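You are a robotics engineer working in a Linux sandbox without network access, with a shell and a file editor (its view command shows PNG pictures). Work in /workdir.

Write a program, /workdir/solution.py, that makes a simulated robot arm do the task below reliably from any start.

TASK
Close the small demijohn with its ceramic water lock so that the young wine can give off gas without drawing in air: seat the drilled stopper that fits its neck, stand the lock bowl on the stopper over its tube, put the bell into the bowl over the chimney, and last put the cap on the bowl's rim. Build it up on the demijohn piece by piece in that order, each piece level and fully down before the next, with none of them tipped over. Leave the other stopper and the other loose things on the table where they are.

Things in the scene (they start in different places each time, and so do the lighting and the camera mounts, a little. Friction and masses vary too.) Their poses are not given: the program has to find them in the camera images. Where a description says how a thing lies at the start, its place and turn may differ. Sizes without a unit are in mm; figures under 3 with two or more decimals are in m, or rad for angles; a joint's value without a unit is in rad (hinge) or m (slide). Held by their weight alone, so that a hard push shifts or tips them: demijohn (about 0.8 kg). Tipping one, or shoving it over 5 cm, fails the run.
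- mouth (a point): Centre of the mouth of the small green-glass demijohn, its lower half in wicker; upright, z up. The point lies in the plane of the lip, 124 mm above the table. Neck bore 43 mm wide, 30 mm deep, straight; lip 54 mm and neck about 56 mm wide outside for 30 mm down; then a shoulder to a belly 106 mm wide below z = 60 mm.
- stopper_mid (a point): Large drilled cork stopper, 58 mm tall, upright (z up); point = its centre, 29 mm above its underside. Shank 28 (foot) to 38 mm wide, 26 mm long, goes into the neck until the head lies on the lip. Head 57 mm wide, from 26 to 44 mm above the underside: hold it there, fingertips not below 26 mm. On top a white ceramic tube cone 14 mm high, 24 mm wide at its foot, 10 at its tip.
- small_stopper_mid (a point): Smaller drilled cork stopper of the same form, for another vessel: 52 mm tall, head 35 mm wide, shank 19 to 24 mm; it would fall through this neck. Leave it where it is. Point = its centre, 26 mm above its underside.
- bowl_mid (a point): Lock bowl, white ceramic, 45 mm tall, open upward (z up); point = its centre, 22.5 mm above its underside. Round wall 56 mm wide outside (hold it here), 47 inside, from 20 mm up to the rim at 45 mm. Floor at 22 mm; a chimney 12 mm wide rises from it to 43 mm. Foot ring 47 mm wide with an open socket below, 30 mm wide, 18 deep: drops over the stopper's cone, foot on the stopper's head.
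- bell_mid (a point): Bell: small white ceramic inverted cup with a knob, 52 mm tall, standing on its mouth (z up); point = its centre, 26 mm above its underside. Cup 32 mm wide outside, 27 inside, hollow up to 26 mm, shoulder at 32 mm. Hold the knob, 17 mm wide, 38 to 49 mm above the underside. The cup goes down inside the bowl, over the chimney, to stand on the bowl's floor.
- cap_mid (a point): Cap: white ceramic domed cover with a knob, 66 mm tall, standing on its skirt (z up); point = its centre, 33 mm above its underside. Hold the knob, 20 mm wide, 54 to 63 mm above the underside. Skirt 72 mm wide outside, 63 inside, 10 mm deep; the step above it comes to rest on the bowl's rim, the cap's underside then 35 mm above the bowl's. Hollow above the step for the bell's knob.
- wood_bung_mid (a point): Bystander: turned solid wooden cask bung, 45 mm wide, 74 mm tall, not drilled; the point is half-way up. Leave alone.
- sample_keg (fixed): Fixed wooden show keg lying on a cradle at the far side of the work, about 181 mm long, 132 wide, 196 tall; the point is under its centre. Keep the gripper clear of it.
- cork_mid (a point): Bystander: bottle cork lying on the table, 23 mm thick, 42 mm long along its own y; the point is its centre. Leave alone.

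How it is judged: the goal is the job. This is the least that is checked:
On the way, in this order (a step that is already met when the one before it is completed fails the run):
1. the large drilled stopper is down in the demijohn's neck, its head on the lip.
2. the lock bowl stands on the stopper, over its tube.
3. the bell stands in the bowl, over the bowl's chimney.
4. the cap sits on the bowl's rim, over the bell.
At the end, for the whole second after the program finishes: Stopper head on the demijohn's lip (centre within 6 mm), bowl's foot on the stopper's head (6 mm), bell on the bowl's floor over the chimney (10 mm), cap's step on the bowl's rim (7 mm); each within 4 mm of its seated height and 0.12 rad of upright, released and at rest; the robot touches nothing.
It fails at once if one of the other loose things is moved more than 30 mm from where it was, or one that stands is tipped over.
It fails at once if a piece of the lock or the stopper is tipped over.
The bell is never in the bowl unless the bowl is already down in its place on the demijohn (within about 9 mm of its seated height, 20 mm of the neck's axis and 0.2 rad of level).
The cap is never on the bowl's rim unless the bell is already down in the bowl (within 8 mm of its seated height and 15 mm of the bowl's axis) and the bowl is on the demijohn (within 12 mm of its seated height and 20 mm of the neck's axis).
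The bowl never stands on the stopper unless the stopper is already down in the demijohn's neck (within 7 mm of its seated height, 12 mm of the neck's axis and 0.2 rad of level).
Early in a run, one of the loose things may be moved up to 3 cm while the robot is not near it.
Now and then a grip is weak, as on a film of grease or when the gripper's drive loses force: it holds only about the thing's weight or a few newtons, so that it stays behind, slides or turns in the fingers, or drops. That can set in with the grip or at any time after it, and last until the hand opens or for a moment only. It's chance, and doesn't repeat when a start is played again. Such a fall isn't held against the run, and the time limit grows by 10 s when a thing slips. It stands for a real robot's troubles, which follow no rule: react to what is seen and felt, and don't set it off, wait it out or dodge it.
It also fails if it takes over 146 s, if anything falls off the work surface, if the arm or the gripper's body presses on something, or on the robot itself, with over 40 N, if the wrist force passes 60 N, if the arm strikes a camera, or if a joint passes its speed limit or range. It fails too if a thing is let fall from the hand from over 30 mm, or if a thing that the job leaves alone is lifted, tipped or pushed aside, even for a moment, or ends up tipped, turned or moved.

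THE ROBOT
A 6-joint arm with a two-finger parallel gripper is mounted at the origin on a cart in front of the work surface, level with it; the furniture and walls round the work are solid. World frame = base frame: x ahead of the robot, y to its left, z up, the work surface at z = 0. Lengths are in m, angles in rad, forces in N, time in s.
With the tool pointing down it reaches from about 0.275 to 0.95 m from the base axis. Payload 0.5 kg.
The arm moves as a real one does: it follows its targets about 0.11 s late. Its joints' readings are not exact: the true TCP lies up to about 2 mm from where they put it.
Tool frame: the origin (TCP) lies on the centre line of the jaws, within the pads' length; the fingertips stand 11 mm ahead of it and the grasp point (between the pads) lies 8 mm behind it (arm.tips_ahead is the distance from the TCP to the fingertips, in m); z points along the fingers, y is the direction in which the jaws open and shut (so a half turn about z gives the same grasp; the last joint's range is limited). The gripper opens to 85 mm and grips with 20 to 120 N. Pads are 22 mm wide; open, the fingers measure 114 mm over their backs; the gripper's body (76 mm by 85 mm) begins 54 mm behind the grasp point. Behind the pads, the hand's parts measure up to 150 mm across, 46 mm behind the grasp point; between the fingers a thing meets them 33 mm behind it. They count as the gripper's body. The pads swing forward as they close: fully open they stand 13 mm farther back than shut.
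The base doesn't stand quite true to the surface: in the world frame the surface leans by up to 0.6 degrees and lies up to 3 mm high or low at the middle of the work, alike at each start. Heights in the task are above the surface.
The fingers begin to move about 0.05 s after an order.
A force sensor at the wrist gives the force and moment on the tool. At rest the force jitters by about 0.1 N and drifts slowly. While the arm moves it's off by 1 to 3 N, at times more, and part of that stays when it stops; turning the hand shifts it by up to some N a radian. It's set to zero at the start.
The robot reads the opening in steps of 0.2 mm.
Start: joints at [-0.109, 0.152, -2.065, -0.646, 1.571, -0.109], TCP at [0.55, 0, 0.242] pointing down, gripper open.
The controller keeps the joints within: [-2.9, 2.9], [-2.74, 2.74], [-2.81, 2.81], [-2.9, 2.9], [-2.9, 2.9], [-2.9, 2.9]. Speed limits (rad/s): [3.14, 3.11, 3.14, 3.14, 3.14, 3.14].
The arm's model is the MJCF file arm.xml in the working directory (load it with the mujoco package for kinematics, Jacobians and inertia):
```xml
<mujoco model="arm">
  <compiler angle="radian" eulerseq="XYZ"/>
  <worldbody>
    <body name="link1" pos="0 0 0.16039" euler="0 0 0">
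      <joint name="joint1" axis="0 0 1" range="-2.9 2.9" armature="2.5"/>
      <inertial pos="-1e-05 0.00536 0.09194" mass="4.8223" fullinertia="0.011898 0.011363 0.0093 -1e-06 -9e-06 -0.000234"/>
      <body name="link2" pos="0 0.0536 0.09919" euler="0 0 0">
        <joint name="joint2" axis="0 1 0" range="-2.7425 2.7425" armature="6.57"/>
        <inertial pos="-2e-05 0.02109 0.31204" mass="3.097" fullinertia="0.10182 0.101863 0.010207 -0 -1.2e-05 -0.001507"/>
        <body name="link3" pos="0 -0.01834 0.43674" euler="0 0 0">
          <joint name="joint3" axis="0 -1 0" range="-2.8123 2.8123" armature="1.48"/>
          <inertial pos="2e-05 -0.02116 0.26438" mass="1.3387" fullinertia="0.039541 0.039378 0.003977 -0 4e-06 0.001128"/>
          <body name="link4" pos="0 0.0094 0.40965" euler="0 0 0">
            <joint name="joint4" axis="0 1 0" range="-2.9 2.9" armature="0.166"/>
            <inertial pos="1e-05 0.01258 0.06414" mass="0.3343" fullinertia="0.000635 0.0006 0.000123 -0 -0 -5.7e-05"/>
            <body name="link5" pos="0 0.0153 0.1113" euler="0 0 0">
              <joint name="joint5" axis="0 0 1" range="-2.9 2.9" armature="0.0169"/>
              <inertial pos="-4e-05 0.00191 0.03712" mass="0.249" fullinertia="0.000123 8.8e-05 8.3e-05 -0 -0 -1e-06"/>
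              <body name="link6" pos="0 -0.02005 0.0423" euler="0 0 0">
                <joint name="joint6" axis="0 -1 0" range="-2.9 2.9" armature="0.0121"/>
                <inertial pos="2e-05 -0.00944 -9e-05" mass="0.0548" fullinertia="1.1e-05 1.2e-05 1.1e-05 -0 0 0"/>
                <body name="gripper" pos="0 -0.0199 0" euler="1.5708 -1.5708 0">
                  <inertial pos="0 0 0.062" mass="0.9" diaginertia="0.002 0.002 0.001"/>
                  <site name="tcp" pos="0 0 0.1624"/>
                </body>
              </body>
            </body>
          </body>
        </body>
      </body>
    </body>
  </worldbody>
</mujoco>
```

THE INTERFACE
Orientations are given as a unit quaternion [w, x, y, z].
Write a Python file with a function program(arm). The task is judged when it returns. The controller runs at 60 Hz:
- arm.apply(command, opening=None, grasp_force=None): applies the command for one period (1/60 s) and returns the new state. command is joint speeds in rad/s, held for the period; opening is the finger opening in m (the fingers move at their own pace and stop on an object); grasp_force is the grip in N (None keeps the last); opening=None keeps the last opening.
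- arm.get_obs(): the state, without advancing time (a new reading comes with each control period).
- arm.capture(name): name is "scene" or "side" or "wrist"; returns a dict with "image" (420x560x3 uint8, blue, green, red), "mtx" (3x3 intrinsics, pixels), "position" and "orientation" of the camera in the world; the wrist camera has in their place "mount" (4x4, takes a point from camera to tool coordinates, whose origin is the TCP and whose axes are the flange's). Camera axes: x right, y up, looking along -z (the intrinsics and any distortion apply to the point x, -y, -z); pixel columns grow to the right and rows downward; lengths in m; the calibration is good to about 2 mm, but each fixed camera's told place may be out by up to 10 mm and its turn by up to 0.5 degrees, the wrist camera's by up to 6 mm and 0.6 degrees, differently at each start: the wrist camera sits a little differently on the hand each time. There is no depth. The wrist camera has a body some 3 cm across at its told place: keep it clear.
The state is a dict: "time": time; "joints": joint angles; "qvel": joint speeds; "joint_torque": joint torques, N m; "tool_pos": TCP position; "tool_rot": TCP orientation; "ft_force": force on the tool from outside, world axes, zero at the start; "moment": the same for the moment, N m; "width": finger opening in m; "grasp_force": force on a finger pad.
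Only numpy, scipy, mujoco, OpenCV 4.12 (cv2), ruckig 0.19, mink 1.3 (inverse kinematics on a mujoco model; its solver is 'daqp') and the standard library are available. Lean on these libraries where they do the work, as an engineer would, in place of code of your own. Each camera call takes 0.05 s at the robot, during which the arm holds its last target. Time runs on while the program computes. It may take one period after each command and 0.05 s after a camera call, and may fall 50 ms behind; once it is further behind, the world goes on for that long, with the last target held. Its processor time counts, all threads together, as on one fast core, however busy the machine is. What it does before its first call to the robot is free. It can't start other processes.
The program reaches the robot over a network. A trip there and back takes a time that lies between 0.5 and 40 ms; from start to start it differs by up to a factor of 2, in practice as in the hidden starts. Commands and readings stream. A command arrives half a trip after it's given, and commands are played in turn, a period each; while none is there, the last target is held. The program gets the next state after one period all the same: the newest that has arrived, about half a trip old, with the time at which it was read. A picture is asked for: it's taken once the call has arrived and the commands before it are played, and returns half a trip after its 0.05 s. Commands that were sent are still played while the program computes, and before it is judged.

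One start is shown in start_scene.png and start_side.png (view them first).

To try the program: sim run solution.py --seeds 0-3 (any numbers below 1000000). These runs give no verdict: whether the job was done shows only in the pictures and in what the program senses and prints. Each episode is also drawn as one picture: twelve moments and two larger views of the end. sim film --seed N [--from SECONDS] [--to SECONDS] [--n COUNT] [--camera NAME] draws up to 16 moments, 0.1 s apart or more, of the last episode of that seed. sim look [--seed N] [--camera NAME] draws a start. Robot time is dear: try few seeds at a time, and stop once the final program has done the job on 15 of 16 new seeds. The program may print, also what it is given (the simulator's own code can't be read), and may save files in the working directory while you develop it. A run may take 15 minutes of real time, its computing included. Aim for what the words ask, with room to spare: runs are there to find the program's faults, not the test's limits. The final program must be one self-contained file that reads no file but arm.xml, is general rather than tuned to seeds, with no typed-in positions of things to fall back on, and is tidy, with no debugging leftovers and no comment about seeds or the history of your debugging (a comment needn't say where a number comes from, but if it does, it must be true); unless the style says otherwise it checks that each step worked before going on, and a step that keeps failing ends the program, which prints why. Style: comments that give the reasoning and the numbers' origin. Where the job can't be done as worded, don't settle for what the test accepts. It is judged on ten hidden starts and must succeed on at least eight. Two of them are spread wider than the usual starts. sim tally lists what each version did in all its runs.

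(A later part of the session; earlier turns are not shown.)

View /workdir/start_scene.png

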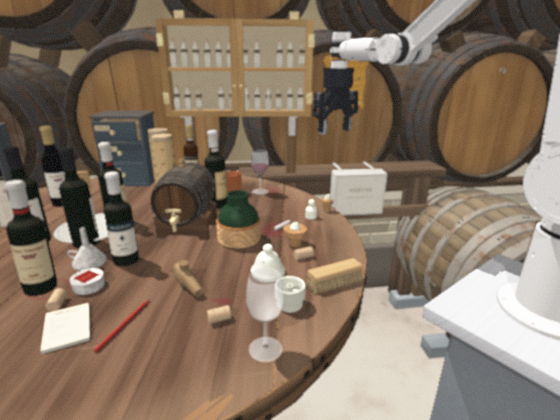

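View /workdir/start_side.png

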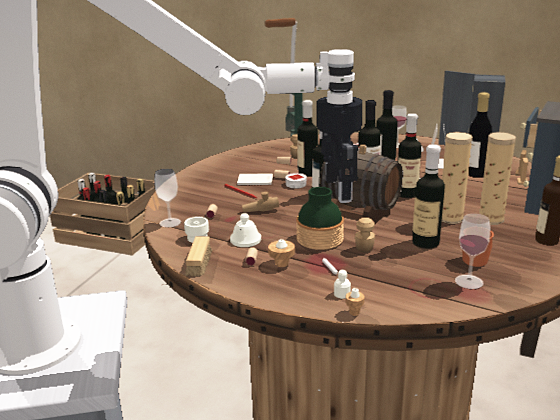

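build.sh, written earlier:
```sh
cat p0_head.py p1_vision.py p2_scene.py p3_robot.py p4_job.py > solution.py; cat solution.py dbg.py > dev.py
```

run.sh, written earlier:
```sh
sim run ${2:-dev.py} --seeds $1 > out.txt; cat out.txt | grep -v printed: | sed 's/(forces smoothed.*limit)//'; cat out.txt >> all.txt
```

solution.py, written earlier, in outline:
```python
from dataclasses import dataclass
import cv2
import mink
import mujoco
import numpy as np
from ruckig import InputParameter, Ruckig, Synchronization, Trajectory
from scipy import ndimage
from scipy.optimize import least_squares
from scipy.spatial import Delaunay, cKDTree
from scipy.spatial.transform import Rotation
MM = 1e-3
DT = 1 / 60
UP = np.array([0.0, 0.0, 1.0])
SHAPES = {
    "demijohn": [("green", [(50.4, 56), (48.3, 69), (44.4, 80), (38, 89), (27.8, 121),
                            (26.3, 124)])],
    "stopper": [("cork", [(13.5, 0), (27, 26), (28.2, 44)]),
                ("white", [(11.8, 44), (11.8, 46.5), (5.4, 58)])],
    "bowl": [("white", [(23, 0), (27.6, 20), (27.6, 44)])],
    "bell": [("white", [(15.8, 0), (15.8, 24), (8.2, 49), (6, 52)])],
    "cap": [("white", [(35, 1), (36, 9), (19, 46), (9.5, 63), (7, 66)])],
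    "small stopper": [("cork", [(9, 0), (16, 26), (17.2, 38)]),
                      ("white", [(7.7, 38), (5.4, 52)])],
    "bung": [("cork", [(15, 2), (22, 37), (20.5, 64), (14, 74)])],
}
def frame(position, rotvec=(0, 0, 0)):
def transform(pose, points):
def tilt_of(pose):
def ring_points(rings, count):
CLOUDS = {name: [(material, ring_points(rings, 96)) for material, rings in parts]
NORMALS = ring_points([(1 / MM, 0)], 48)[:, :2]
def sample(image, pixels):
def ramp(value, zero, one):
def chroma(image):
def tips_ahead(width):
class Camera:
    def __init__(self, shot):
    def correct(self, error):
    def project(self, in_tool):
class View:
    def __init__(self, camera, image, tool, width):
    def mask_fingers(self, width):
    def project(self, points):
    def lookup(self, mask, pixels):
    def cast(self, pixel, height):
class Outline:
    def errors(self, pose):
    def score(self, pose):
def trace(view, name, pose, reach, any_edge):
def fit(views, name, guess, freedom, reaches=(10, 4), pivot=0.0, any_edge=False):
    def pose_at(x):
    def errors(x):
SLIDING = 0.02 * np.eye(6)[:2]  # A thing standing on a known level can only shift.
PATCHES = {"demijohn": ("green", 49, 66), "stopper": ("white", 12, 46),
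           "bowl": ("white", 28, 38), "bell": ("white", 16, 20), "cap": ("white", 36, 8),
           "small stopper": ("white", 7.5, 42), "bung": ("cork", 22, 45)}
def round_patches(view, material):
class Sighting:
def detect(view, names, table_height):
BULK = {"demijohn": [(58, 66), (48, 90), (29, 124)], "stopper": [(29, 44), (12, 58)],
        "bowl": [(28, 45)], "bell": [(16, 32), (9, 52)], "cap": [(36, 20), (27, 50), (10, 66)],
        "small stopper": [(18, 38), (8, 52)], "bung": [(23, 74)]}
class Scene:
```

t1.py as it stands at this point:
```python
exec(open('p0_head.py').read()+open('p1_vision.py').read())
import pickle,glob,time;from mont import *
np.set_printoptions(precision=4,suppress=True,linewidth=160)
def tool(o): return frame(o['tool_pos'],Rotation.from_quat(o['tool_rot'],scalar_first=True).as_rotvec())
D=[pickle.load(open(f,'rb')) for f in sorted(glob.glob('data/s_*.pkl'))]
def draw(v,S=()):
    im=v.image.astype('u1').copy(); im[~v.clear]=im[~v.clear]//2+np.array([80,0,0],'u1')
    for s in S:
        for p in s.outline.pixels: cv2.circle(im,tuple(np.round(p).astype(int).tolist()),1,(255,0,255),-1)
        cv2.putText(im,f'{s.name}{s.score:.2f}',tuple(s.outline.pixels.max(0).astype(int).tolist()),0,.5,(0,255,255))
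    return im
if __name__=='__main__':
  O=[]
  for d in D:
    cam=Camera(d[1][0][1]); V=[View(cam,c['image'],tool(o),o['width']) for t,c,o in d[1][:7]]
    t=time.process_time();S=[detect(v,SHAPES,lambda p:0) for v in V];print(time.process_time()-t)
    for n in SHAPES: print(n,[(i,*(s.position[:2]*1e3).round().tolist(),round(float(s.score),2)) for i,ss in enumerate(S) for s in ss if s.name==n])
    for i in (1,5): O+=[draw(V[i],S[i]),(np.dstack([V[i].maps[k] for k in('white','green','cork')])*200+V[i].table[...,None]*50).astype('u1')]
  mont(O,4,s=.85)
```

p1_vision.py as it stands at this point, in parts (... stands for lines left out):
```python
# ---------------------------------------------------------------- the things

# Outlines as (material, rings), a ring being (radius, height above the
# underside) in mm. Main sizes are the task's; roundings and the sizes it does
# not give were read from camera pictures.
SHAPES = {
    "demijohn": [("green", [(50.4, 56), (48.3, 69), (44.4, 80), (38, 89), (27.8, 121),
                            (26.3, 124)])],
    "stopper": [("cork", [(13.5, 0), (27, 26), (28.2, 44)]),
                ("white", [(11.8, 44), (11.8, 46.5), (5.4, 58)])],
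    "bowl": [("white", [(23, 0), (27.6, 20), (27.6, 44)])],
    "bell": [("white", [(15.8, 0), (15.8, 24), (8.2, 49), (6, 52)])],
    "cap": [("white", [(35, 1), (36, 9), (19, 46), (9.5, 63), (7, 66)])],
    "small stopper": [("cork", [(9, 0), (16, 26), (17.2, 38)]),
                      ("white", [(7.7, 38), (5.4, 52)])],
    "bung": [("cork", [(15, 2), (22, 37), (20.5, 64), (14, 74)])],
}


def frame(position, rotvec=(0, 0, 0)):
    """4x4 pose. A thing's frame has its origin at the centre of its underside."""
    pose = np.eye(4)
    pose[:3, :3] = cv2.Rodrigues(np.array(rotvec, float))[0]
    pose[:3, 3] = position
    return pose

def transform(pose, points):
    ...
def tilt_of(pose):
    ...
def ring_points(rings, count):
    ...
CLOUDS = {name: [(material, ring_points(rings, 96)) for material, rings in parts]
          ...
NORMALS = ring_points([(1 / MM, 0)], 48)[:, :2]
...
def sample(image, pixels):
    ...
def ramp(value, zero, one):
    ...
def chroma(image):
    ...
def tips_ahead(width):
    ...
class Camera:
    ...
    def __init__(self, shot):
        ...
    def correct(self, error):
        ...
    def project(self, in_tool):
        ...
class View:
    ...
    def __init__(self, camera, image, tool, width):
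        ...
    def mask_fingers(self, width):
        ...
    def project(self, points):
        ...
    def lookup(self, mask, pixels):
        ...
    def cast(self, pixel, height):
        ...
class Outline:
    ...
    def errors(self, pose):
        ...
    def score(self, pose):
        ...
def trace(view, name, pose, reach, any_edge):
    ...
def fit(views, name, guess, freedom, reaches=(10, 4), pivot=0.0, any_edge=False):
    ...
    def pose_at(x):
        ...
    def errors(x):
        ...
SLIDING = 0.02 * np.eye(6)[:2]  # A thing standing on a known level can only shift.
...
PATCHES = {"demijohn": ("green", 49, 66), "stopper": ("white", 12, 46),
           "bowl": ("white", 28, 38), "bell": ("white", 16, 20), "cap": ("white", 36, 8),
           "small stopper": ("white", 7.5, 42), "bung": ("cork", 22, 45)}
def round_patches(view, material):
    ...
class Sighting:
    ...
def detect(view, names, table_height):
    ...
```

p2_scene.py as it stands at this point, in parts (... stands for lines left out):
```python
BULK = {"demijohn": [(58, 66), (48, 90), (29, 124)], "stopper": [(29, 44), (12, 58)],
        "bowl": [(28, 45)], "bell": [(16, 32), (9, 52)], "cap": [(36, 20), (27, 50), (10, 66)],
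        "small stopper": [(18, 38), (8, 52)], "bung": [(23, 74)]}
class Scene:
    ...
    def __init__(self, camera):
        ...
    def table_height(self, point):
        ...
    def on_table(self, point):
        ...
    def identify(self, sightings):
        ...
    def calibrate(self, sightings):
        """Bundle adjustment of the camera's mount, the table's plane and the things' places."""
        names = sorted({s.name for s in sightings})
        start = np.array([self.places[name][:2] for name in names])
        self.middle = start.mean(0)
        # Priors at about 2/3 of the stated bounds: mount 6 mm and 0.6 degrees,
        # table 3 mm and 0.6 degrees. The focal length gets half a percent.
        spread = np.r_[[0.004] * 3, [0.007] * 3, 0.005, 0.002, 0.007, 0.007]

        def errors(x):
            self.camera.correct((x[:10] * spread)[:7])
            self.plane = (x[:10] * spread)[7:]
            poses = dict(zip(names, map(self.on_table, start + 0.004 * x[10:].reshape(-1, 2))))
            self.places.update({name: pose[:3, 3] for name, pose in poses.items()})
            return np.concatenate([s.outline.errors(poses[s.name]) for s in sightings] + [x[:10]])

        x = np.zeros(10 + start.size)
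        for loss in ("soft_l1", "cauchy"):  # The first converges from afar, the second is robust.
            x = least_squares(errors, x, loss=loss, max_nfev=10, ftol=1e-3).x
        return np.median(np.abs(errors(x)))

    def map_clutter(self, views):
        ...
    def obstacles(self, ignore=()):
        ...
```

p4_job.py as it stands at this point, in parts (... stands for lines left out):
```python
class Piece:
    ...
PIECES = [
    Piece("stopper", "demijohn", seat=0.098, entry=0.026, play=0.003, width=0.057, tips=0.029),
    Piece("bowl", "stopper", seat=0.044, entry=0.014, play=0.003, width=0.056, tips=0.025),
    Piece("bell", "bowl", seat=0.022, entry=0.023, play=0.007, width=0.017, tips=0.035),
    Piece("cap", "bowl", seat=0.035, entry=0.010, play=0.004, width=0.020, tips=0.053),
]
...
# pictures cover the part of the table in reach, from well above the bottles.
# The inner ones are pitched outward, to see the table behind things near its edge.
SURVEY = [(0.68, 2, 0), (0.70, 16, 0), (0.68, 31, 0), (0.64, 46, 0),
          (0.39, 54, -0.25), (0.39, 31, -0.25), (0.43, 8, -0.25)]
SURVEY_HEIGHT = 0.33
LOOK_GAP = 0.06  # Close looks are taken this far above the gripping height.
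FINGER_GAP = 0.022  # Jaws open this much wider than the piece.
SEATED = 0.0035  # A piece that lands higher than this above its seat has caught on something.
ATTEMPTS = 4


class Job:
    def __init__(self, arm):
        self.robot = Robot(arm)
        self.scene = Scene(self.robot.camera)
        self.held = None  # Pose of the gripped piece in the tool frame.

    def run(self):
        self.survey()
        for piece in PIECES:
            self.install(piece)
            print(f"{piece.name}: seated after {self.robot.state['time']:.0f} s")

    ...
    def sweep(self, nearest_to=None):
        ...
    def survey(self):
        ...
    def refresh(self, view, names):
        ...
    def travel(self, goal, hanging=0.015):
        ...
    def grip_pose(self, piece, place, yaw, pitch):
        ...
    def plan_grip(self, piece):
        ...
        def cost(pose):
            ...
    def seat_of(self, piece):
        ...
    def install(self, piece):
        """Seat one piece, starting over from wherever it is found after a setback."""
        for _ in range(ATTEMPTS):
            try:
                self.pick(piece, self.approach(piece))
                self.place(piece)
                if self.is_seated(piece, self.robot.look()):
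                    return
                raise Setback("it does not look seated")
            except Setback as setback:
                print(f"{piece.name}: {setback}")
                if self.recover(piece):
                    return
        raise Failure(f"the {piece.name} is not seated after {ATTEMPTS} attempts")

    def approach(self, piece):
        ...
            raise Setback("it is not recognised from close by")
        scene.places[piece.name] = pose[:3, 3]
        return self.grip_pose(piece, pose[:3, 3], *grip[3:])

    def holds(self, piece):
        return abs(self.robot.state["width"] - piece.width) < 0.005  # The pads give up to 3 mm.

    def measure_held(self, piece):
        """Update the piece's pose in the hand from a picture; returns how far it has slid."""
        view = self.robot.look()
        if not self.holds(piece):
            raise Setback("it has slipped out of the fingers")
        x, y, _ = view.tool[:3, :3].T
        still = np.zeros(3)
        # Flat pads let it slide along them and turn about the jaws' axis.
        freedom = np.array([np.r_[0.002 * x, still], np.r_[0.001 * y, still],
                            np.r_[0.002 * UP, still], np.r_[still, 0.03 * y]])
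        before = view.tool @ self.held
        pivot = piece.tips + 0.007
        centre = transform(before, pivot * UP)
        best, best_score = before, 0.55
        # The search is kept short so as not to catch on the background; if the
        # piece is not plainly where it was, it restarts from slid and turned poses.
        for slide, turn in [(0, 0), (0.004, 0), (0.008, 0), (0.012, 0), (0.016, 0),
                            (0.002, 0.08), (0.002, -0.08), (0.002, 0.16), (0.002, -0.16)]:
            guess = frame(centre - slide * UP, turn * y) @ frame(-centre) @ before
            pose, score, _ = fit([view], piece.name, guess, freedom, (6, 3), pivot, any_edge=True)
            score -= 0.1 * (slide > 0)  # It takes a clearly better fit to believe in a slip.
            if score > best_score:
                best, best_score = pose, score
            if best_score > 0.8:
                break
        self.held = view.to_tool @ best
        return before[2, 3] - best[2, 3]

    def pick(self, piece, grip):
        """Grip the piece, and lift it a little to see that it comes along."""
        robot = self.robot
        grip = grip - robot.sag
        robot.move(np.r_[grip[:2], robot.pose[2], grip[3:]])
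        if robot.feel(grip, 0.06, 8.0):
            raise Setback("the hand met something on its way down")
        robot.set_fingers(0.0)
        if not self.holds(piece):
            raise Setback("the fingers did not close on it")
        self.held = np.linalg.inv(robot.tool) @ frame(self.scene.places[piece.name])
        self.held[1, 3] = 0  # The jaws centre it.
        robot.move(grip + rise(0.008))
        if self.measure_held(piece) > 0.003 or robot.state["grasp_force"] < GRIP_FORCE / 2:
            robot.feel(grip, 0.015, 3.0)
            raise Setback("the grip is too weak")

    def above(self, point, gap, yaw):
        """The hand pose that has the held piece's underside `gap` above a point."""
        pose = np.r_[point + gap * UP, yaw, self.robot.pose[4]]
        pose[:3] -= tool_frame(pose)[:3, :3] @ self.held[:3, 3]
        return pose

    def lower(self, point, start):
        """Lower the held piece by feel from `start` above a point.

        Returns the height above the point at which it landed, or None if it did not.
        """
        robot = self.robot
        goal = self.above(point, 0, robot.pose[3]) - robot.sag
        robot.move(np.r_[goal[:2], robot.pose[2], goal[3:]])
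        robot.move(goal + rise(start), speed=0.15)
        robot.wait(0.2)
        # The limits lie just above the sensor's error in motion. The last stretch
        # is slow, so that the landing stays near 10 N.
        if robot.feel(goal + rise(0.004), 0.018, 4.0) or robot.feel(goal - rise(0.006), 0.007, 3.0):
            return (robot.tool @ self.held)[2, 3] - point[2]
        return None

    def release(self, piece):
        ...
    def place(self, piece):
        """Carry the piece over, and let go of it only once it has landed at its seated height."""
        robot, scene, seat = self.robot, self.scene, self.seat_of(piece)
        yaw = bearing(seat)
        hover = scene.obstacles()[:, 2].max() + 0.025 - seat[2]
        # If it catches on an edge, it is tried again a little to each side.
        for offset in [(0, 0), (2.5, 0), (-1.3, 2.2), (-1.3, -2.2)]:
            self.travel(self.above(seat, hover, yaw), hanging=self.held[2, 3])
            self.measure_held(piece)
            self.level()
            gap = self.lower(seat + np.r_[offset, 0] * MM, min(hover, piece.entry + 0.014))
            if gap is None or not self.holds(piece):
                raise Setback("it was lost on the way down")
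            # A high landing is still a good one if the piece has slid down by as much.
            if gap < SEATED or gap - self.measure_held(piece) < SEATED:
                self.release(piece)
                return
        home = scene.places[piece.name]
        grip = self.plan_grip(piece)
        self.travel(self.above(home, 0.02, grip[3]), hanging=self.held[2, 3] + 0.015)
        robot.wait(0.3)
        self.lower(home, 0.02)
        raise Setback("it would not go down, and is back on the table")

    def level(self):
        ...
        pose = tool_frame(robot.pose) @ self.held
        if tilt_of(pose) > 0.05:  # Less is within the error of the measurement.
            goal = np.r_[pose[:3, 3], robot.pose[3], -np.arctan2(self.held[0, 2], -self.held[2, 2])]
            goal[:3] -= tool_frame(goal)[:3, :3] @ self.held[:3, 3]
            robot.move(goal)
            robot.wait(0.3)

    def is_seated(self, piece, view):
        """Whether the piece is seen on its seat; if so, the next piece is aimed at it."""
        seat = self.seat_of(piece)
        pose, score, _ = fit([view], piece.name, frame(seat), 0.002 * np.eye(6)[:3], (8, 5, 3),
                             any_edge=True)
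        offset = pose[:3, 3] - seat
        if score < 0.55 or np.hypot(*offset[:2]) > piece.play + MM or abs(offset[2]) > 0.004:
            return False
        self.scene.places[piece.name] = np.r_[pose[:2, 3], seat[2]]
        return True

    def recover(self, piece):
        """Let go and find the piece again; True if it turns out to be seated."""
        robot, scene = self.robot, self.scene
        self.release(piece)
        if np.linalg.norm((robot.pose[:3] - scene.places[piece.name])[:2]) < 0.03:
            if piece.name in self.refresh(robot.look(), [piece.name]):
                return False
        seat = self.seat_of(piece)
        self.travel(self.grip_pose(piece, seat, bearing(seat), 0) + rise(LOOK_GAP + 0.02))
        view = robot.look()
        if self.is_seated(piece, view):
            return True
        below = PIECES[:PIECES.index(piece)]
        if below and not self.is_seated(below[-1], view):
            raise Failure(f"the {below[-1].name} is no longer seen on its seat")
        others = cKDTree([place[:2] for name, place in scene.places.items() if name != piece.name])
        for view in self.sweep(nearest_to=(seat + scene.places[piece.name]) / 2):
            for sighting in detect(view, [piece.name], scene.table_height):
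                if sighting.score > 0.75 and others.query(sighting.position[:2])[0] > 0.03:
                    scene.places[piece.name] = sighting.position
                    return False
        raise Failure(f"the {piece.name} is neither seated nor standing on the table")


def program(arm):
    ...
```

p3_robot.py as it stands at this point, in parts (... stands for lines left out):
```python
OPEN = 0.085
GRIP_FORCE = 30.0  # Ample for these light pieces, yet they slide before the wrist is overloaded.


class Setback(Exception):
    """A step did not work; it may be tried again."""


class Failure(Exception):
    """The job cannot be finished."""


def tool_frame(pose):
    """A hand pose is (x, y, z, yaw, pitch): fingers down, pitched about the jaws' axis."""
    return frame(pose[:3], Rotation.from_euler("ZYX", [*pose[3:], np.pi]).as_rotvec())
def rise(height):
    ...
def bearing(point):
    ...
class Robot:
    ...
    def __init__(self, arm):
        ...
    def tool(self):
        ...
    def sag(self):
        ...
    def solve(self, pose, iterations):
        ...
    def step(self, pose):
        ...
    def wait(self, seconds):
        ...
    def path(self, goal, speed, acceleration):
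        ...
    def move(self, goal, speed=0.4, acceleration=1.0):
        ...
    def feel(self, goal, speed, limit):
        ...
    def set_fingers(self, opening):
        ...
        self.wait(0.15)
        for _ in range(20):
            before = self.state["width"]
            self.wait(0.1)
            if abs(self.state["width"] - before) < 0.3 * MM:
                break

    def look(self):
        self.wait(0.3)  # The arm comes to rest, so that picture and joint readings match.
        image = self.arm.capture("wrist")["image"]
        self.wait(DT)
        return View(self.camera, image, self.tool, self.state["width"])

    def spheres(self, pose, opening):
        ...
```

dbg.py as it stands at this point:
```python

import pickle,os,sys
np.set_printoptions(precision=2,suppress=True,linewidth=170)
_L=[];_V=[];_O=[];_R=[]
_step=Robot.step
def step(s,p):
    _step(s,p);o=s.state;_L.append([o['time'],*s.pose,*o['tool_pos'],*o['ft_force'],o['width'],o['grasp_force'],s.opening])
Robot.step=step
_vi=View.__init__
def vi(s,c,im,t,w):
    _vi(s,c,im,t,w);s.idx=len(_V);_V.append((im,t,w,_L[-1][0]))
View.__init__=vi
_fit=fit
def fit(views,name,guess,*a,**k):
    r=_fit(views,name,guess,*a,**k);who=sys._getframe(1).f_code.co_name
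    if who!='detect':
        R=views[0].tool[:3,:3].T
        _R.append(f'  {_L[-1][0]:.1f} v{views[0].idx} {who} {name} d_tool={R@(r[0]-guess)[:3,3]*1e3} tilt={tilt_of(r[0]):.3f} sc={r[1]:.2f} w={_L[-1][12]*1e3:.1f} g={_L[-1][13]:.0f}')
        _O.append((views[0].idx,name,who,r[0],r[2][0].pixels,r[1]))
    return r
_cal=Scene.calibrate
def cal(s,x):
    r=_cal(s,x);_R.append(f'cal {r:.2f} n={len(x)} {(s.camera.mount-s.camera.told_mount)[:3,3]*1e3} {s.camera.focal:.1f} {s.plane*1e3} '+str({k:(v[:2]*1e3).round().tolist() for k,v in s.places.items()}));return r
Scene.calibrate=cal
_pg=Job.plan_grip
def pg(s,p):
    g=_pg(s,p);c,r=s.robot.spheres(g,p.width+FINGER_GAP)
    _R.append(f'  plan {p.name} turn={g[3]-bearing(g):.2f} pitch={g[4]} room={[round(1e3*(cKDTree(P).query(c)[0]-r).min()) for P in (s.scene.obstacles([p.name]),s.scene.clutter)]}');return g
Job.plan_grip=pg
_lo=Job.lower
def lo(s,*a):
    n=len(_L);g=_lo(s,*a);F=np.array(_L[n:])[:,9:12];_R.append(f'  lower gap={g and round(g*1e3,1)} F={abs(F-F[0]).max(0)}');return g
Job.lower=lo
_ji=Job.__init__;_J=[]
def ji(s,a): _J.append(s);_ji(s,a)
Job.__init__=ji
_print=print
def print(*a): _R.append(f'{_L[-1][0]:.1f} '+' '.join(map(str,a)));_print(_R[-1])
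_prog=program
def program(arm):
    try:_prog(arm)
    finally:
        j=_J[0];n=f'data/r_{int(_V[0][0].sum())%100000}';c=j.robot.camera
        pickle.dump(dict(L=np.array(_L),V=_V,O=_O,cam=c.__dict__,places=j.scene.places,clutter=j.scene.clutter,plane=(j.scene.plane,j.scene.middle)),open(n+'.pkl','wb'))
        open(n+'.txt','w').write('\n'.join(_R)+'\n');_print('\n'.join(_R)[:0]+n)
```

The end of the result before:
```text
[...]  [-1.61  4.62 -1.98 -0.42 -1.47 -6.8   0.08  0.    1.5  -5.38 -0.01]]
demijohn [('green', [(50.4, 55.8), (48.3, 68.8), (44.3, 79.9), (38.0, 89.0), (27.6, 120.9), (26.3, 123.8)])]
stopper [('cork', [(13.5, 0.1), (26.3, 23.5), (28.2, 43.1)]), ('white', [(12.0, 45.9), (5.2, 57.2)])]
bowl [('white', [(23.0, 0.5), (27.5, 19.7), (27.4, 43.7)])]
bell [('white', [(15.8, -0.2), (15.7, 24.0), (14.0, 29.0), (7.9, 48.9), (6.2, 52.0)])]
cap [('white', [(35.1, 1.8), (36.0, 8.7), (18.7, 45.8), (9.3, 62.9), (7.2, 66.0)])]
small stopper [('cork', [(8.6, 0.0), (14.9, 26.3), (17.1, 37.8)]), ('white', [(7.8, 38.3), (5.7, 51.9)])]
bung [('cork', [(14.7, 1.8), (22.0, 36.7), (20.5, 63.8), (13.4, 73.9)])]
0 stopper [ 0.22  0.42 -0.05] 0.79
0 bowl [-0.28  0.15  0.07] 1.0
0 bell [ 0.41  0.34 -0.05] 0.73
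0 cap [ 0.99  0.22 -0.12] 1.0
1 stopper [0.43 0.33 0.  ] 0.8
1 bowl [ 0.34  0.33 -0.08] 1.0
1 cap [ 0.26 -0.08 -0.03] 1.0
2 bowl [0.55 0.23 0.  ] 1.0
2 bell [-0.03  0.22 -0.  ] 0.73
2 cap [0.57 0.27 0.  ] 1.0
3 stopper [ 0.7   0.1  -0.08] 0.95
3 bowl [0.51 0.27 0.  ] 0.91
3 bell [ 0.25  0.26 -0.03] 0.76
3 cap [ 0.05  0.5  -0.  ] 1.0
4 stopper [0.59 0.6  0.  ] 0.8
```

```bash
cd /workdir; cat > ed.py <<'E'
def sub(f,*pairs):
    s=open(f).read()
    for a,b in pairs:
        assert s.count(a)==1,(f,a); s=s.replace(a,b)
    open(f,'w').write(s)
def span(f,a,b,new):
    s=open(f).read(); i=s.index(a); j=s.index(b,i); open(f,'w').write(s[:i]+new+s[j:])
E
python - <<'E'
from ed import *
span('p1_vision.py','# Outlines as','def frame','''# Outlines as (material, rings), a ring being (radius, height above the
# underside) in mm. They start from the task's sizes and were fitted to wrist
# pictures, which accounts for rounded edges and for the sizes not given.
SHAPES = {
    "demijohn": [("green", [(50.4, 55.7), (48.4, 69), (44.4, 80), (38, 89), (27.6, 121),
                            (26.4, 123.8)])],
    "stopper": [("cork", [(13.4, 0), (26.5, 24.3), (28.1, 43.8)]),
                ("white", [(12, 46.5), (5.4, 57.7)])],
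    "bowl": [("white", [(23.2, 1), (27.5, 20), (27.4, 44.2)])],
    "bell": [("white", [(15.7, 0), (15.8, 24.3), (8.1, 49), (6.5, 52)])],
    "cap": [("white", [(35, 1.6), (36, 8.7), (18.7, 46), (9.5, 63), (7.4, 66)])],
    "small stopper": [("cork", [(8.5, 0), (14.7, 26), (17.1, 38)]),
                      ("white", [(7.8, 38.5), (5.8, 52)])],
    "bung": [("cork", [(14.6, 2), (22, 36.5), (20.6, 64), (13.3, 74)])],
}


''')
sub('p2_scene.py',('The focal length gets half a percent.','The focal length gets 0.2 %.'),('0.005, 0.002, 0.007','0.002, 0.002, 0.007'))
span('p4_job.py','    def measure_held','    def above','''    def measure_held(self, piece):
        """Update the piece's pose in the hand from a picture; returns how far it has slid."""
        view = self.robot.look()
        if not self.holds(piece):
            raise Slip("it has slipped out of the fingers")
        before, jaws = view.tool @ self.held, view.tool[:3, 1]
        pivot = piece.tips + 0.007
        centre = transform(before, pivot * UP)
        sliding = np.r_[0.004 * UP, 0, 0, 0]
        turning = np.r_[0, 0, 0, 0.05 * jaws]
        # Between flat pads it can slide down or turn about the jaws' axis. One
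        # camera hardly tells these apart, so the simplest explanation is tried
        # first, and another must fit clearly better to replace it.
        trials = [(0, 0, [sliding], 0.0)]
        trials += [(slide * MM, 0, [sliding], 0.1) for slide in (4, 8, 12, 16)]
        trials += [(0.002, turn, [sliding, turning], 0.2) for turn in (0, 0.1, -0.1, 0.2, -0.2)]
        best, best_score = before, 0.45
        for slide, turn, freedom, handicap in trials:
            if best_score >= 1 - handicap:
                break
            guess = frame(centre - slide * UP, turn * jaws) @ frame(-centre) @ before
            pose, score, _ = fit([view], piece.name, guess, np.array(freedom), (6, 3), pivot,
                                 any_edge=True)
            if score - handicap > best_score:
                best, best_score = pose, score - handicap
        self.held = view.to_tool @ best
        return before[2, 3] - best[2, 3]

    def pick(self, piece, grip):
        """Grip the piece, and lift it a little to see that it comes along."""
        robot = self.robot
        grip = grip - robot.sag
        robot.move(np.r_[grip[:2], robot.pose[2], grip[3:]])
        if robot.feel(grip, 0.06, 8.0):
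            raise Setback("the hand met something on its way down")
        robot.set_fingers(0.0)
        if not self.holds(piece):
            raise Setback("the fingers did not close on it")
        # While it still stands its height is known, so a picture fixes its place in the hand.
        view = robot.look(settle=0)
        self.held = view.to_tool @ frame(self.scene.places[piece.name])
        self.held[1, 3] = 0  # The jaws have centred it.
        pose, score, _ = fit([view], piece.name, view.tool @ self.held, SLIDING, (6, 3),
                             any_edge=True)
        if score > 0.55:
            self.held = view.to_tool @ pose
        robot.move(grip + rise(0.008))
        if self.measure_held(piece) > 0.003 or robot.state["grasp_force"] < GRIP_FORCE / 2:
            robot.feel(grip, 0.015, 3.0)
            raise Slip("the grip is too weak")

''')
sub('p4_job.py',
('SEATED = 0.0035  # A piece that lands higher than this above its seat has caught on something.\n',''),
('ATTEMPTS = 4\n','ATTEMPTS = 4\nATTEMPT_TIME = 12  # About the least that one attempt takes.\n'),
('''        self.held = None ''','''        self.deadline = 146.0  # The task's limit, which grows by 10 s with each slip.
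        self.held = None '''),
('''        for _ in range(ATTEMPTS):
''','''        for _ in range(ATTEMPTS):
            if self.robot.state["time"] + ATTEMPT_TIME > self.deadline:
                raise Failure(f"no time is left to seat the {piece.name}")
'''),
('''{setback}")
''','''{setback}")
                self.deadline += 10 * isinstance(setback, Slip)
'''),
('raise Setback("it was lost','raise Slip("it was lost'),
('''            # A high landing is still a good one if the piece has slid down by as much.
            if gap < SEATED or gap - self.measure_held(piece) < SEATED:''','''            # Caught on an edge it would stop about `entry` too high. A high landing is
            # still a good one if the piece has slid down in the fingers by as much.
            if gap < 0.4 * piece.entry or gap - self.measure_held(piece) < 0.4 * piece.entry:'''),
('goal - rise(0.006)','goal - rise(0.01)'),
('''        pose, score, _ = fit([view], piece.name, frame(seat), 0.002 * np.eye(6)[:3], (8, 5, 3),
                             any_edge=True)
        offset = pose[:3, 3] - seat
        if score < 0.55 or np.hypot(*offset[:2]) > piece.play + MM or abs(offset[2]) > 0.004:''',
'''        # Seen at a slant, a piece that sits high or askew seems off the axis or fits badly.
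        pose, score, _ = fit([view], piece.name, frame(seat), SLIDING, (9, 5, 3), any_edge=True)
        if score < 0.5 or np.linalg.norm(pose[:3, 3] - seat) > piece.play + MM:'''))
sub('p3_robot.py',('''class Failure''','''class Slip(Setback):
    """The grip did not hold."""


class Failure'''),
('''    def look(self):
        self.wait(0.3) ''','''    def look(self, settle=0.3):
        self.wait(settle) '''))
sub('dbg.py',("        _R.append(f'  {_L[-1][0]:.1f} v","        if who!='measure_held' or not _O or _O[-1][0]!=views[0].idx: _R.append(f'  {_L[-1][0]:.1f} v"),
("_ji=Job","""_mh=Job.measure_held
def mh(s,p):
    h=s.held.copy();g=_mh(s,p)
    if abs(s.held-h)[:3,3].max()>.0012: print('HELD CHANGED',p.name,(s.held-h)[:3,3]*1e3,round(tilt_of(s.robot.tool@s.held),3))
    return g
Job.measure_held=mh
_ji=Job"""))
E
sh build.sh; cat > t5.py <<'E'
from solution import *
import pickle,glob
np.set_printoptions(precision=1,suppress=True)
for f in glob.glob('data/r_*.pkl'):
    d=pickle.load(open(f,'rb'));cam=Camera.__new__(Camera);cam.__dict__=d['cam'];P=d['places']
    for o in d['O']:
        if o[2]!='is_seated':continue
        v=View(cam,*d['V'][o[0]][:3]);k=[p.name for p in PIECES].index(o[1]);r=[]
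        for p in PIECES[k:k+2]:
            seat=P[p.base]+p.seat*UP;pose,sc,_=fit([v],p.name,frame(seat),SLIDING,(9,5,3),any_edge=True);r+=[p.name,(pose[:2,3]-seat[:2])*1e3,round(float(sc),2)]
        print(f,o[0],*r)
E
python t5.py
```

```text
data/r_43629.pkl 15 stopper [-0.7 -0.5] 0.79 bowl [-2.1 -2.5] 0.06
data/r_43629.pkl 20 bowl [2.  1.1] 0.94 bell [-2.6 -2.4] 0.25
data/r_43629.pkl 25 bell [ 0.7 -0.3] 0.67 cap [-4.3 -0.5] 0.17
data/r_43629.pkl 26 bell [ 0.6 -0.4] 0.75 cap [-6.8  5.1] 0.12
data/r_43629.pkl 31 cap [0.7 0.4] 0.96
data/r_53707.pkl 15 stopper [ 0.2 -0.1] 0.83 bowl [0. 0.] 0.0
data/r_53707.pkl 20 bowl [1.4 0.7] 0.98 bell [3.3 1. ] 0.56
data/r_53707.pkl 29 bell [1.7 0. ] 0.71 cap [-3.3 -2.4] 0.19
data/r_53707.pkl 30 bell [ 0.4 -1.3] 0.77 cap [-3.7 -2.7] 0.15
data/r_53707.pkl 35 cap [-0.  -0.5] 1.0
data/r_42685.pkl 15 stopper [-0.9 -0.3] 0.83 bowl [-0.3  0.9] 0.02
data/r_42685.pkl 20 bowl [1.9 0.6] 0.98 bell [5.  0.6] 0.27
data/r_42685.pkl 25 bell [0.1 0.6] 0.67 cap [-3.5 -3.1] 0.15
data/r_42685.pkl 26 bell [0.1 0.5] 0.69 cap [-2.1 -5. ] 0.15
data/r_42685.pkl 31 cap [1.1 0.2] 1.0
```

```bash
cd /workdir; python - <<'E'
from ed import *
sub('p4_job.py',
('def is_seated(self, piece, view):','def is_seated(self, piece, view, least_score=0.45):'),
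('if score < 0.5 or np.linalg.norm(pose','if score < least_score or np.linalg.norm(pose'),
('''        if self.is_seated(piece, view):
''','''        if self.is_seated(piece, view, least_score=0.65):  # No landing was felt to back it up.
'''))
E
sh build.sh; sh run.sh 5-10; for f in $(grep -o 'data/r_[0-9]*' out.txt); do echo $f; grep -v -e approach -e 'seated after' $f.txt | uniq | cut -c1-100; done
```

```text
seed 5: ran (80.53 s, 1.24 s of it while the program computed)
  peaks : {'wrist_N': 17.56, 'joint_speed': 0.56}
    32.3 stopper: seated after 32 s
    38.0 HELD CHANGED bowl [-0.    0.    4.09] 0.002
    38.9 bowl: the grip is too weak
    48.2 HELD CHANGED bowl [-0.02 -0.    8.32] 0.003
    53.5 bowl: seated after 53 s
    59.1 HELD CHANGED bell [-0.01 -0.    1.83] 0.002
    66.7 bell: seated after 67 s
    79.2 cap: seated after 79 s
    79.2 The water lock is built.
    data/r_27126
seed 6: ran (73.41 s, 1.18 s of it while the program computed)
  peaks : {'wrist_N': 20.44, 'joint_speed': 0.64}
    33.3 stopper: seated after 33 s
    46.1 bowl: seated after 46 s
    59.0 bell: seated after 59 s
    64.8 HELD CHANGED cap [-0.   -0.    1.57] 0.0
    72.1 cap: seated after 72 s
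    72.1 The water lock is built.
    data/r_57997
seed 7: ran (74.46 s, 0.92 s of it while the program computed)
  peaks : {'wrist_N': 22.44, 'joint_speed': 0.54}
    31.2 stopper: seated after 31 s
    45.7 bowl: seated after 46 s
    59.6 bell: seated after 60 s
    73.2 cap: seated after 73 s
    73.2 The water lock is built.
    data/r_77663
seed 8: ran (80.78 s, 1.24 s of it while the program computed)
  peaks : {'wrist_N': 15.54, 'joint_speed': 0.61}
    25.0 stopper: the grip is too weak
    39.8 stopper: seated after 40 s
    52.5 bowl: seated after 53 s
    66.7 bell: seated after 67 s
    79.5 cap: seated after 79 s
    79.5 The water lock is built.
    data/r_27376
seed 9: ran (75.27 s, 1.02 s of it while the program computed)
  peaks : {'wrist_N': 19.33, 'joint_speed': 0.58}
    33.6 stopper: seated after 34 s
    46.4 bowl: seated after 46 s
    60.0 bell: seated after 60 s
    74.0 cap: seated after 74 s
    74.0 The water lock is built.
    data/r_30332
seed 10: ran (72.88 s, 0.84 s of it while the program computed)
  peaks : {'wrist_N': 16.01, 'joint_speed': 0.72}
    31.9 stopper: seated after 32 s
    45.2 bowl: seated after 45 s
    58.6 bell: seated after 59 s
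    71.6 cap: seated after 72 s
    71.6 The water lock is built.
    data/r_98342
seed 5 drawn, picture: /workdir/pics/film_16_5.png
seed 6 drawn, picture: /workdir/pics/film_16_6.png
seed 7 drawn, picture: /workdir/pics/film_16_7.png
seed 8 drawn, picture: /workdir/pics/film_16_8.png
seed 9 drawn, picture: /workdir/pics/film_16_9.png
seed 10 drawn, picture: /workdir/pics/film_16_10.png
6 run
data/r_27126
cal 0.24 n=33 [-2.85 -1.71 -6.24] 435.4 [ 0.05 -4.25 -4.02] {'cap': [523.0, 203.0], 'bell': [368.0, 
  plan stopper turn=0.20 pitch=0.0 room=[60, 26]
  plan stopper turn=0.20 pitch=0.0 room=[60, 25]
  23.6 v13 pick stopper d_tool=[0.48 0.94 0.  ] tilt=0.000 sc=0.73 w=55.6 g=31
  24.3 v14 measure_held stopper d_tool=[ 0.    0.   -0.35] tilt=0.001 sc=0.70 w=55.6 g=32
  26.8 v15 measure_held stopper d_tool=[ 0.    0.   -0.07] tilt=0.000 sc=0.69 w=55.6 g=32
  lower gap=-0.0 F=[3.7  1.   7.85]
  32.3 v16 is_seated stopper d_tool=[ 0.5  -0.45  0.  ] tilt=0.000 sc=0.81 w=84.9 g=0
  plan bowl turn=0.00 pitch=0.0 room=[97, 92]
  37.3 v19 pick bowl d_tool=[ 0.59  1.44 -0.  ] tilt=0.000 sc=0.53 w=54.9 g=29
  38.0 v20 measure_held bowl d_tool=[ 0.   -0.   -0.35] tilt=0.002 sc=0.48 w=54.7 g=32
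38.0 HELD CHANGED bowl [-0.    0.    4.09] 0.002
38.9 bowl: the grip is too weak
  plan bowl turn=0.00 pitch=0.0 room=[99, 93]
  plan bowl turn=0.00 pitch=0.0 room=[98, 93]
  44.9 v24 pick bowl d_tool=[ 0.79  0.93 -0.  ] tilt=0.000 sc=0.56 w=54.9 g=29
  45.6 v25 measure_held bowl d_tool=[ 0.  -0.  -0.8] tilt=0.002 sc=0.88 w=54.7 g=32
  48.2 v26 measure_held bowl d_tool=[-0.01 -0.    3.54] tilt=0.003 sc=0.59 w=54.2 g=36
48.2 HELD CHANGED bowl [-0.02 -0.    8.32] 0.003
  lower gap=-4.7 F=[4.11 0.8  7.5 ]
  53.5 v27 is_seated bowl d_tool=[ 0.75 -0.87  0.  ] tilt=0.000 sc=0.94 w=84.9 g=0
  plan bell turn=0.00 pitch=0.0 room=[101, 41]
  plan bell turn=0.00 pitch=0.0 room=[101, 42]
  58.4 v30 pick bell d_tool=[0.69 0.57 0.  ] tilt=0.000 sc=0.69 w=15.4 g=31
  59.1 v31 measure_held bell d_tool=[-0.01 -0.    1.83] tilt=0.002 sc=0.69 w=15.2 g=32
59.1 HELD CHANGED bell [-0.01 -0.    1.83] 0.002
  61.5 v32 measure_held bell d_tool=[ 0.    0.   -0.53] tilt=0.002 sc=0.59 w=15.2 g=32
  lower gap=0.2 F=[2.17 1.14 6.54]
  66.7 v33 is_seated bell d_tool=[ 0.52  0.15 -0.  ] tilt=0.000 sc=0.94 w=83.4 g=0
  plan cap turn=0.00 pitch=0.0 room=[34, 75]
  plan cap turn=0.00 pitch=0.0 room=[34, 76]
  71.6 v36 pick cap d_tool=[0.68 0.5  0.  ] tilt=0.000 sc=0.97 w=17.8 g=29
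  72.3 v37 measure_held cap d_tool=[-0.    0.    0.15] tilt=0.002 sc=0.97 w=17.6 g=29
  74.6 v38 measure_held cap d_tool=[ 0.    0.   -0.47] tilt=0.003 sc=0.82 w=17.6 g=29
  lower gap=0.1 F=[1.97 0.95 7.16]
  79.2 v39 is_seated cap d_tool=[-0.47  0.49  0.  ] tilt=0.000 sc=1.00 w=84.4 g=0
79.2 The water lock is built.
data/r_57997
cal 0.28 n=49 [ 0.31 -2.76  3.14] 431.2 [ 0.44 -8.38 -6.32] {'cap': [437.0, 113.0], 'demijohn': [560
  plan stopper turn=-0.60 pitch=0.0 room=[31, 36]
  plan stopper turn=-0.60 pitch=0.0 room=[25, 29]
  24.0 v13 pick stopper d_tool=[0.69 0.16 0.  ] tilt=0.000 sc=0.86 w=55.6 g=31
  24.7 v14 measure_held stopper d_tool=[-0.    0.    0.01] tilt=0.001 sc=0.84 w=55.6 g=32
  27.9 v15 measure_held stopper d_tool=[ 0.    0.   -0.02] tilt=0.003 sc=0.81 w=55.6 g=32
  lower gap=-0.1 F=[3.36 1.18 5.4 ]
  33.3 v16 is_seated stopper d_tool=[ 0.12 -0.05  0.  ] tilt=0.000 sc=0.78 w=84.9 g=0
  plan bowl turn=-0.60 pitch=0.12 room=[68, 18]
  38.4 v19 pick bowl d_tool=[ 0.28  0.41 -0.03] tilt=0.000 sc=1.00 w=54.7 g=28
  39.1 v20 measure_held bowl d_tool=[0.06 0.   0.51] tilt=0.003 sc=1.00 w=54.4 g=32
  41.4 v21 measure_held bowl d_tool=[ 0.01 -0.    0.05] tilt=0.003 sc=1.00 w=54.4 g=32
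  lower gap=0.0 F=[2.51 0.84 5.09]
  46.1 v22 is_seated bowl d_tool=[ 0.9   0.18 -0.11] tilt=0.000 sc=0.98 w=84.9 g=0
  plan bell turn=0.00 pitch=0.0 room=[40, 31]
  plan bell turn=0.00 pitch=0.0 room=[41, 31]
  50.7 v25 pick bell d_tool=[0.58 0.28 0.  ] tilt=0.000 sc=0.76 w=15.4 g=31
  51.4 v26 measure_held bell d_tool=[ 0.    0.   -0.36] tilt=0.000 sc=0.73 w=15.4 g=31
  53.6 v27 measure_held bell d_tool=[-0.   -0.    0.14] tilt=0.000 sc=0.73 w=15.4 g=31
  lower gap=-0.4 F=[2.03 0.86 6.18]
  59.0 v28 is_seated bell d_tool=[-0.26 -0.3   0.  ] tilt=0.000 sc=0.73 w=83.4 g=0
  plan cap turn=0.00 pitch=0.0 room=[40, 81]
  64.1 v31 pick cap d_tool=[0.21 0.14 0.  ] tilt=0.000 sc=0.91 w=17.6 g=29
  64.8 v32 measure_held cap d_tool=[-0.   -0.    1.57] tilt=0.000 sc=1.00 w=17.6 g=29
64.8 HELD CHANGED cap [-0.   -0.    1.57] 0.0
  67.1 v33 measure_held cap d_tool=[-0.   -0.    0.37] tilt=0.001 sc=0.80 w=17.6 g=29
  lower gap=-0.9 F=[1.56 1.38 7.13]
  72.1 v34 is_seated cap d_tool=[ 0.67  0.18 -0.  ] tilt=0.000 sc=0.94 w=84.5 g=0
72.1 The water lock is built.
data/r_77663
cal 0.26 n=39 [-1.22  2.93  0.45] 430.4 [ 0.69 -1.35 -2.46] {'bell': [396.0, 203.0], 'small stopper'
  plan stopper turn=-0.60 pitch=0.0 room=[32, 141]
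  plan stopper turn=-0.60 pitch=0.0 room=[32, 140]
  23.0 v13 pick stopper d_tool=[ 0.47  0.87 -0.  ] tilt=0.000 sc=0.92 w=55.6 g=30
  23.7 v14 measure_held stopper d_tool=[ 0.   -0.   -0.04] tilt=0.001 sc=0.91 w=55.6 g=32
  25.8 v15 measure_held stopper d_tool=[0. 0. 0.] tilt=0.002 sc=0.91 w=55.6 g=32
  lower gap=-0.0 F=[2.31 0.9  4.51]
  31.2 v16 is_seated stopper d_tool=[ 0.52 -0.53  0.  ] tilt=0.000 sc=0.79 w=84.9 g=0
  plan bowl turn=-1.40 pitch=0.12 room=[101, 19]
  plan bowl turn=-1.40 pitch=0.12 room=[100, 20]
  37.1 v19 pick bowl d_tool=[-0.35  1.2   0.04] tilt=0.000 sc=1.00 w=54.9 g=28
  37.9 v20 measure_held bowl d_tool=[0.04 0.   0.36] tilt=0.002 sc=0.97 w=54.5 g=32
  40.9 v21 measure_held bowl d_tool=[ 0.03 -0.    0.26] tilt=0.004 sc=0.94 w=54.5 g=32
  lower gap=-0.4 F=[2.3  0.66 5.86]
  45.7 v22 is_seated bowl d_tool=[ 0.89  0.68 -0.11] tilt=0.000 sc=0.94 w=84.9 g=0
  plan bell turn=0.20 pitch=0.0 room=[25, 19]
  plan bell turn=0.20 pitch=0.0 room=[25, 18]
  50.7 v25 pick bell d_tool=[0.   0.76 0.  ] tilt=0.000 sc=0.73 w=15.4 g=31
  51.4 v26 measure_held bell d_tool=[ 0.    0.   -0.07] tilt=0.002 sc=0.80 w=15.4 g=31
  54.1 v27 measure_held bell d_tool=[-0.    0.    0.47] tilt=0.001 sc=0.66 w=15.4 g=30
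  lower gap=-1.0 F=[2.05 0.81 5.71]
  59.6 v28 is_seated bell d_tool=[ 0.87 -0.56 -0.  ] tilt=0.000 sc=0.65 w=82.4 g=0
  plan cap turn=0.00 pitch=0.0 room=[52, 35]
  65.0 v31 pick cap d_tool=[ 0.62  0.66 -0.  ] tilt=0.000 sc=1.00 w=17.6 g=29
  65.8 v32 measure_held cap d_tool=[-0.   -0.    0.65] tilt=0.003 sc=1.00 w=17.6 g=29
  68.3 v33 measure_held cap d_tool=[-0.    0.    0.25] tilt=0.002 sc=0.86 w=17.6 g=29
  lower gap=-0.9 F=[1.47 0.96 6.29]
  73.2 v34 is_seated cap d_tool=[0.31 0.14 0.  ] tilt=0.000 sc=0.98 w=84.5 g=0
73.2 The water lock is built.
data/r_27376
cal 0.28 n=44 [ 1.95  1.66 -0.94] 432.8 [ 0.75 -6.54 -4.96] {'demijohn': [471.0, 155.0], 'bowl': [42
  plan stopper turn=0.00 pitch=0.0 room=[64, 32]
  plan stopper turn=0.00 pitch=0.0 room=[65, 32]
  23.4 v13 pick stopper d_tool=[0.98 0.13 0.  ] tilt=0.000 sc=0.89 w=55.6 g=32
  24.2 v14 measure_held stopper d_tool=[ 0.    0.   -0.67] tilt=0.000 sc=0.82 w=56.4 g=13
25.0 stopper: the grip is too weak
  plan stopper turn=0.00 pitch=0.0 room=[66, 32]
  plan stopper turn=0.00 pitch=0.0 room=[65, 32]
  31.0 v18 pick stopper d_tool=[0.94 0.16 0.  ] tilt=0.000 sc=0.89 w=55.6 g=31
  31.8 v19 measure_held stopper d_tool=[ 0.    0.   -0.17] tilt=0.000 sc=0.84 w=55.6 g=32
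  34.2 v20 measure_held stopper d_tool=[ 0.    0.   -0.04] tilt=0.001 sc=0.78 w=55.6 g=32
  lower gap=-0.1 F=[3.19 0.73 6.25]
  39.8 v21 is_seated stopper d_tool=[0.59 0.2  0.  ] tilt=0.000 sc=0.82 w=84.9 g=0
  plan bowl turn=0.60 pitch=0.0 room=[26, 48]
  plan bowl turn=0.60 pitch=0.0 room=[27, 48]
  44.7 v24 pick bowl d_tool=[0.69 0.09 0.  ] tilt=0.000 sc=0.97 w=54.9 g=29
  45.4 v25 measure_held bowl d_tool=[-0.   -0.    0.28] tilt=0.000 sc=0.97 w=54.7 g=32
  47.7 v26 measure_held bowl d_tool=[-0.   -0.    0.04] tilt=0.002 sc=0.94 w=54.7 g=32
  lower gap=-0.3 F=[3.7  0.71 6.6 ]
  52.5 v27 is_seated bowl d_tool=[0.61 0.49 0.  ] tilt=0.000 sc=0.98 w=84.9 g=0
  plan bell turn=-1.00 pitch=0.24 room=[16, 30]
  plan bell turn=-1.00 pitch=0.24 room=[16, 29]
  58.1 v30 pick bell d_tool=[ 0.05  0.39 -0.01] tilt=0.000 sc=0.87 w=15.2 g=31
  58.8 v31 measure_held bell d_tool=[-0.02 -0.   -0.06] tilt=0.001 sc=0.87 w=15.2 g=31
  61.3 v32 measure_held bell d_tool=[-0.01  0.   -0.03] tilt=0.002 sc=0.80 w=15.2 g=31
  lower gap=-0.7 F=[1.54 0.86 5.96]
  66.7 v33 is_seated bell d_tool=[-0.07 -0.58  0.02] tilt=0.000 sc=0.69 w=82.4 g=0
  plan cap turn=0.00 pitch=0.0 room=[38, 137]
  71.7 v36 pick cap d_tool=[0.31 0.31 0.  ] tilt=0.000 sc=1.00 w=17.6 g=29
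  72.4 v37 measure_held cap d_tool=[-0.   -0.    0.83] tilt=0.001 sc=1.00 w=17.6 g=29
  74.7 v38 measure_held cap d_tool=[ 0.    0.   -0.12] tilt=0.002 sc=0.94 w=17.6 g=29
  lower gap=-0.8 F=[1.5  1.53 6.96]
  79.5 v39 is_seated cap d_tool=[-0.02 -0.15  0.  ] tilt=0.000 sc=1.00 w=84.4 g=0
79.5 The water lock is built.
data/r_30332
cal 0.26 n=32 [ 0.72 -2.04  1.77] 430.6 [ 0.43 -5.98 -6.8 ] {'bowl': [585.0, 175.0], 'bell': [484.0,
  plan stopper turn=-1.40 pitch=0.24 room=[55, 22]
  plan stopper turn=-1.40 pitch=0.24 room=[54, 22]
  24.1 v13 pick stopper d_tool=[ 0.09  0.63 -0.02] tilt=0.000 sc=0.77 w=55.6 g=28
  24.9 v14 measure_held stopper d_tool=[0.05 0.   0.22] tilt=0.002 sc=0.81 w=55.3 g=32
  28.2 v15 measure_held stopper d_tool=[ 0.01 -0.    0.03] tilt=0.004 sc=0.85 w=55.3 g=32
  lower gap=0.9 F=[2.37 1.85 5.48]
  33.6 v16 is_seated stopper d_tool=[-0.93  0.11  0.23] tilt=0.000 sc=0.88 w=84.9 g=0
  plan bowl turn=0.00 pitch=0.0 room=[38, 82]
  plan bowl turn=0.00 pitch=0.0 room=[38, 81]
  38.5 v19 pick bowl d_tool=[ 0.54  0.79 -0.  ] tilt=0.000 sc=0.97 w=54.5 g=31
  39.2 v20 measure_held bowl d_tool=[-0.    0.    0.32] tilt=0.002 sc=1.00 w=54.4 g=32
  41.6 v21 measure_held bowl d_tool=[-0.   -0.    0.08] tilt=0.003 sc=0.97 w=54.4 g=32
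  lower gap=0.1 F=[3.02 2.03 5.71]
  46.4 v22 is_seated bowl d_tool=[ 0.62 -0.8   0.  ] tilt=0.000 sc=0.98 w=84.9 g=0
  plan bell turn=0.00 pitch=0.0 room=[121, 147]
  51.4 v25 pick bell d_tool=[0.08 0.46 0.  ] tilt=0.000 sc=0.69 w=15.4 g=31
  52.1 v26 measure_held bell d_tool=[-0.   -0.    0.11] tilt=0.001 sc=0.69 w=15.4 g=31
  54.8 v27 measure_held bell d_tool=[ 0.  0. -0.] tilt=0.001 sc=0.63 w=15.4 g=31
  lower gap=0.7 F=[1.97 1.02 6.86]
  60.0 v28 is_seated bell d_tool=[ 0.06 -0.98  0.  ] tilt=0.000 sc=0.73 w=82.4 g=0
  plan cap turn=0.00 pitch=0.0 room=[34, 43]
  65.5 v31 pick cap d_tool=[0.19 0.15 0.  ] tilt=0.000 sc=1.00 w=17.8 g=29
  66.2 v32 measure_held cap d_tool=[-0.   -0.    0.81] tilt=0.002 sc=1.00 w=17.6 g=29
  69.2 v33 measure_held cap d_tool=[-0.  -0.   0.3] tilt=0.001 sc=0.89 w=17.6 g=29
  lower gap=-0.5 F=[1.75 1.87 7.21]
  74.0 v34 is_seated cap d_tool=[ 0.43 -0.24 -0.  ] tilt=0.000 sc=0.98 w=84.4 g=0
74.0 The water lock is built.
data/r_98342
cal 0.23 n=33 [ 4.38  3.35 -3.73] 431.7 [ 0.34 -1.63 -4.68] {'cap': [504.0, 306.0], 'bell': [493.0, 
  plan stopper turn=-0.80 pitch=0.0 room=[24, 48]
  plan stopper turn=-0.80 pitch=0.0 room=[23, 47]
  23.2 v13 pick stopper d_tool=[ 0.32  0.68 -0.  ] tilt=0.000 sc=0.86 w=55.6 g=30
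  23.9 v14 measure_held stopper d_tool=[-0.  0.  0.] tilt=0.001 sc=0.87 w=55.4 g=32
  26.5 v15 measure_held stopper d_tool=[ 0.    0.   -0.05] tilt=0.002 sc=0.80 w=55.4 g=32
  lower gap=0.7 F=[2.6  2.35 6.73]
  31.9 v16 is_seated stopper d_tool=[ 0.02 -0.01  0.  ] tilt=0.000 sc=0.82 w=84.9 g=0
  plan bowl turn=0.00 pitch=0.0 room=[79, 74]
  plan bowl turn=0.00 pitch=0.0 room=[80, 73]
  37.1 v19 pick bowl d_tool=[0.64 0.66 0.  ] tilt=0.000 sc=0.97 w=54.9 g=29
  37.8 v20 measure_held bowl d_tool=[-0.   -0.    0.54] tilt=0.001 sc=1.00 w=54.7 g=32
  40.5 v21 measure_held bowl d_tool=[0. 0. 0.] tilt=0.002 sc=1.00 w=54.7 g=32
  lower gap=0.3 F=[3.73 1.88 7.67]
  45.2 v22 is_seated bowl d_tool=[ 0.9  -0.18  0.  ] tilt=0.000 sc=1.00 w=84.9 g=0
  plan bell turn=0.00 pitch=0.0 room=[118, 66]
  plan bell turn=0.00 pitch=0.0 room=[117, 66]
  50.0 v25 pick bell d_tool=[0.68 0.6  0.  ] tilt=0.000 sc=0.94 w=15.4 g=31
  50.7 v26 measure_held bell d_tool=[-0.   -0.    0.64] tilt=0.001 sc=0.94 w=15.4 g=31
  53.2 v27 measure_held bell d_tool=[-0.   -0.    0.01] tilt=0.001 sc=0.69 w=15.4 g=31
  lower gap=-0.4 F=[2.1  1.87 7.06]
  58.6 v28 is_seated bell d_tool=[ 0.25 -0.98  0.  ] tilt=0.000 sc=0.81 w=82.4 g=0
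  plan cap turn=0.00 pitch=0.0 room=[27, 43]
  plan cap turn=0.00 pitch=0.0 room=[27, 42]
  63.8 v31 pick cap d_tool=[0.7  0.52 0.  ] tilt=0.000 sc=1.00 w=17.6 g=29
  64.5 v32 measure_held cap d_tool=[-0.   -0.    0.13] tilt=0.000 sc=1.00 w=17.6 g=29
  66.9 v33 measure_held cap d_tool=[ 0.    0.   -0.17] tilt=0.001 sc=0.85 w=17.6 g=29
  lower gap=0.3 F=[1.99 1.08 7.58]
  71.6 v34 is_seated cap d_tool=[-0.73  0.09  0.  ] tilt=0.000 sc=0.96 w=84.4 g=0
71.6 The water lock is built.
```

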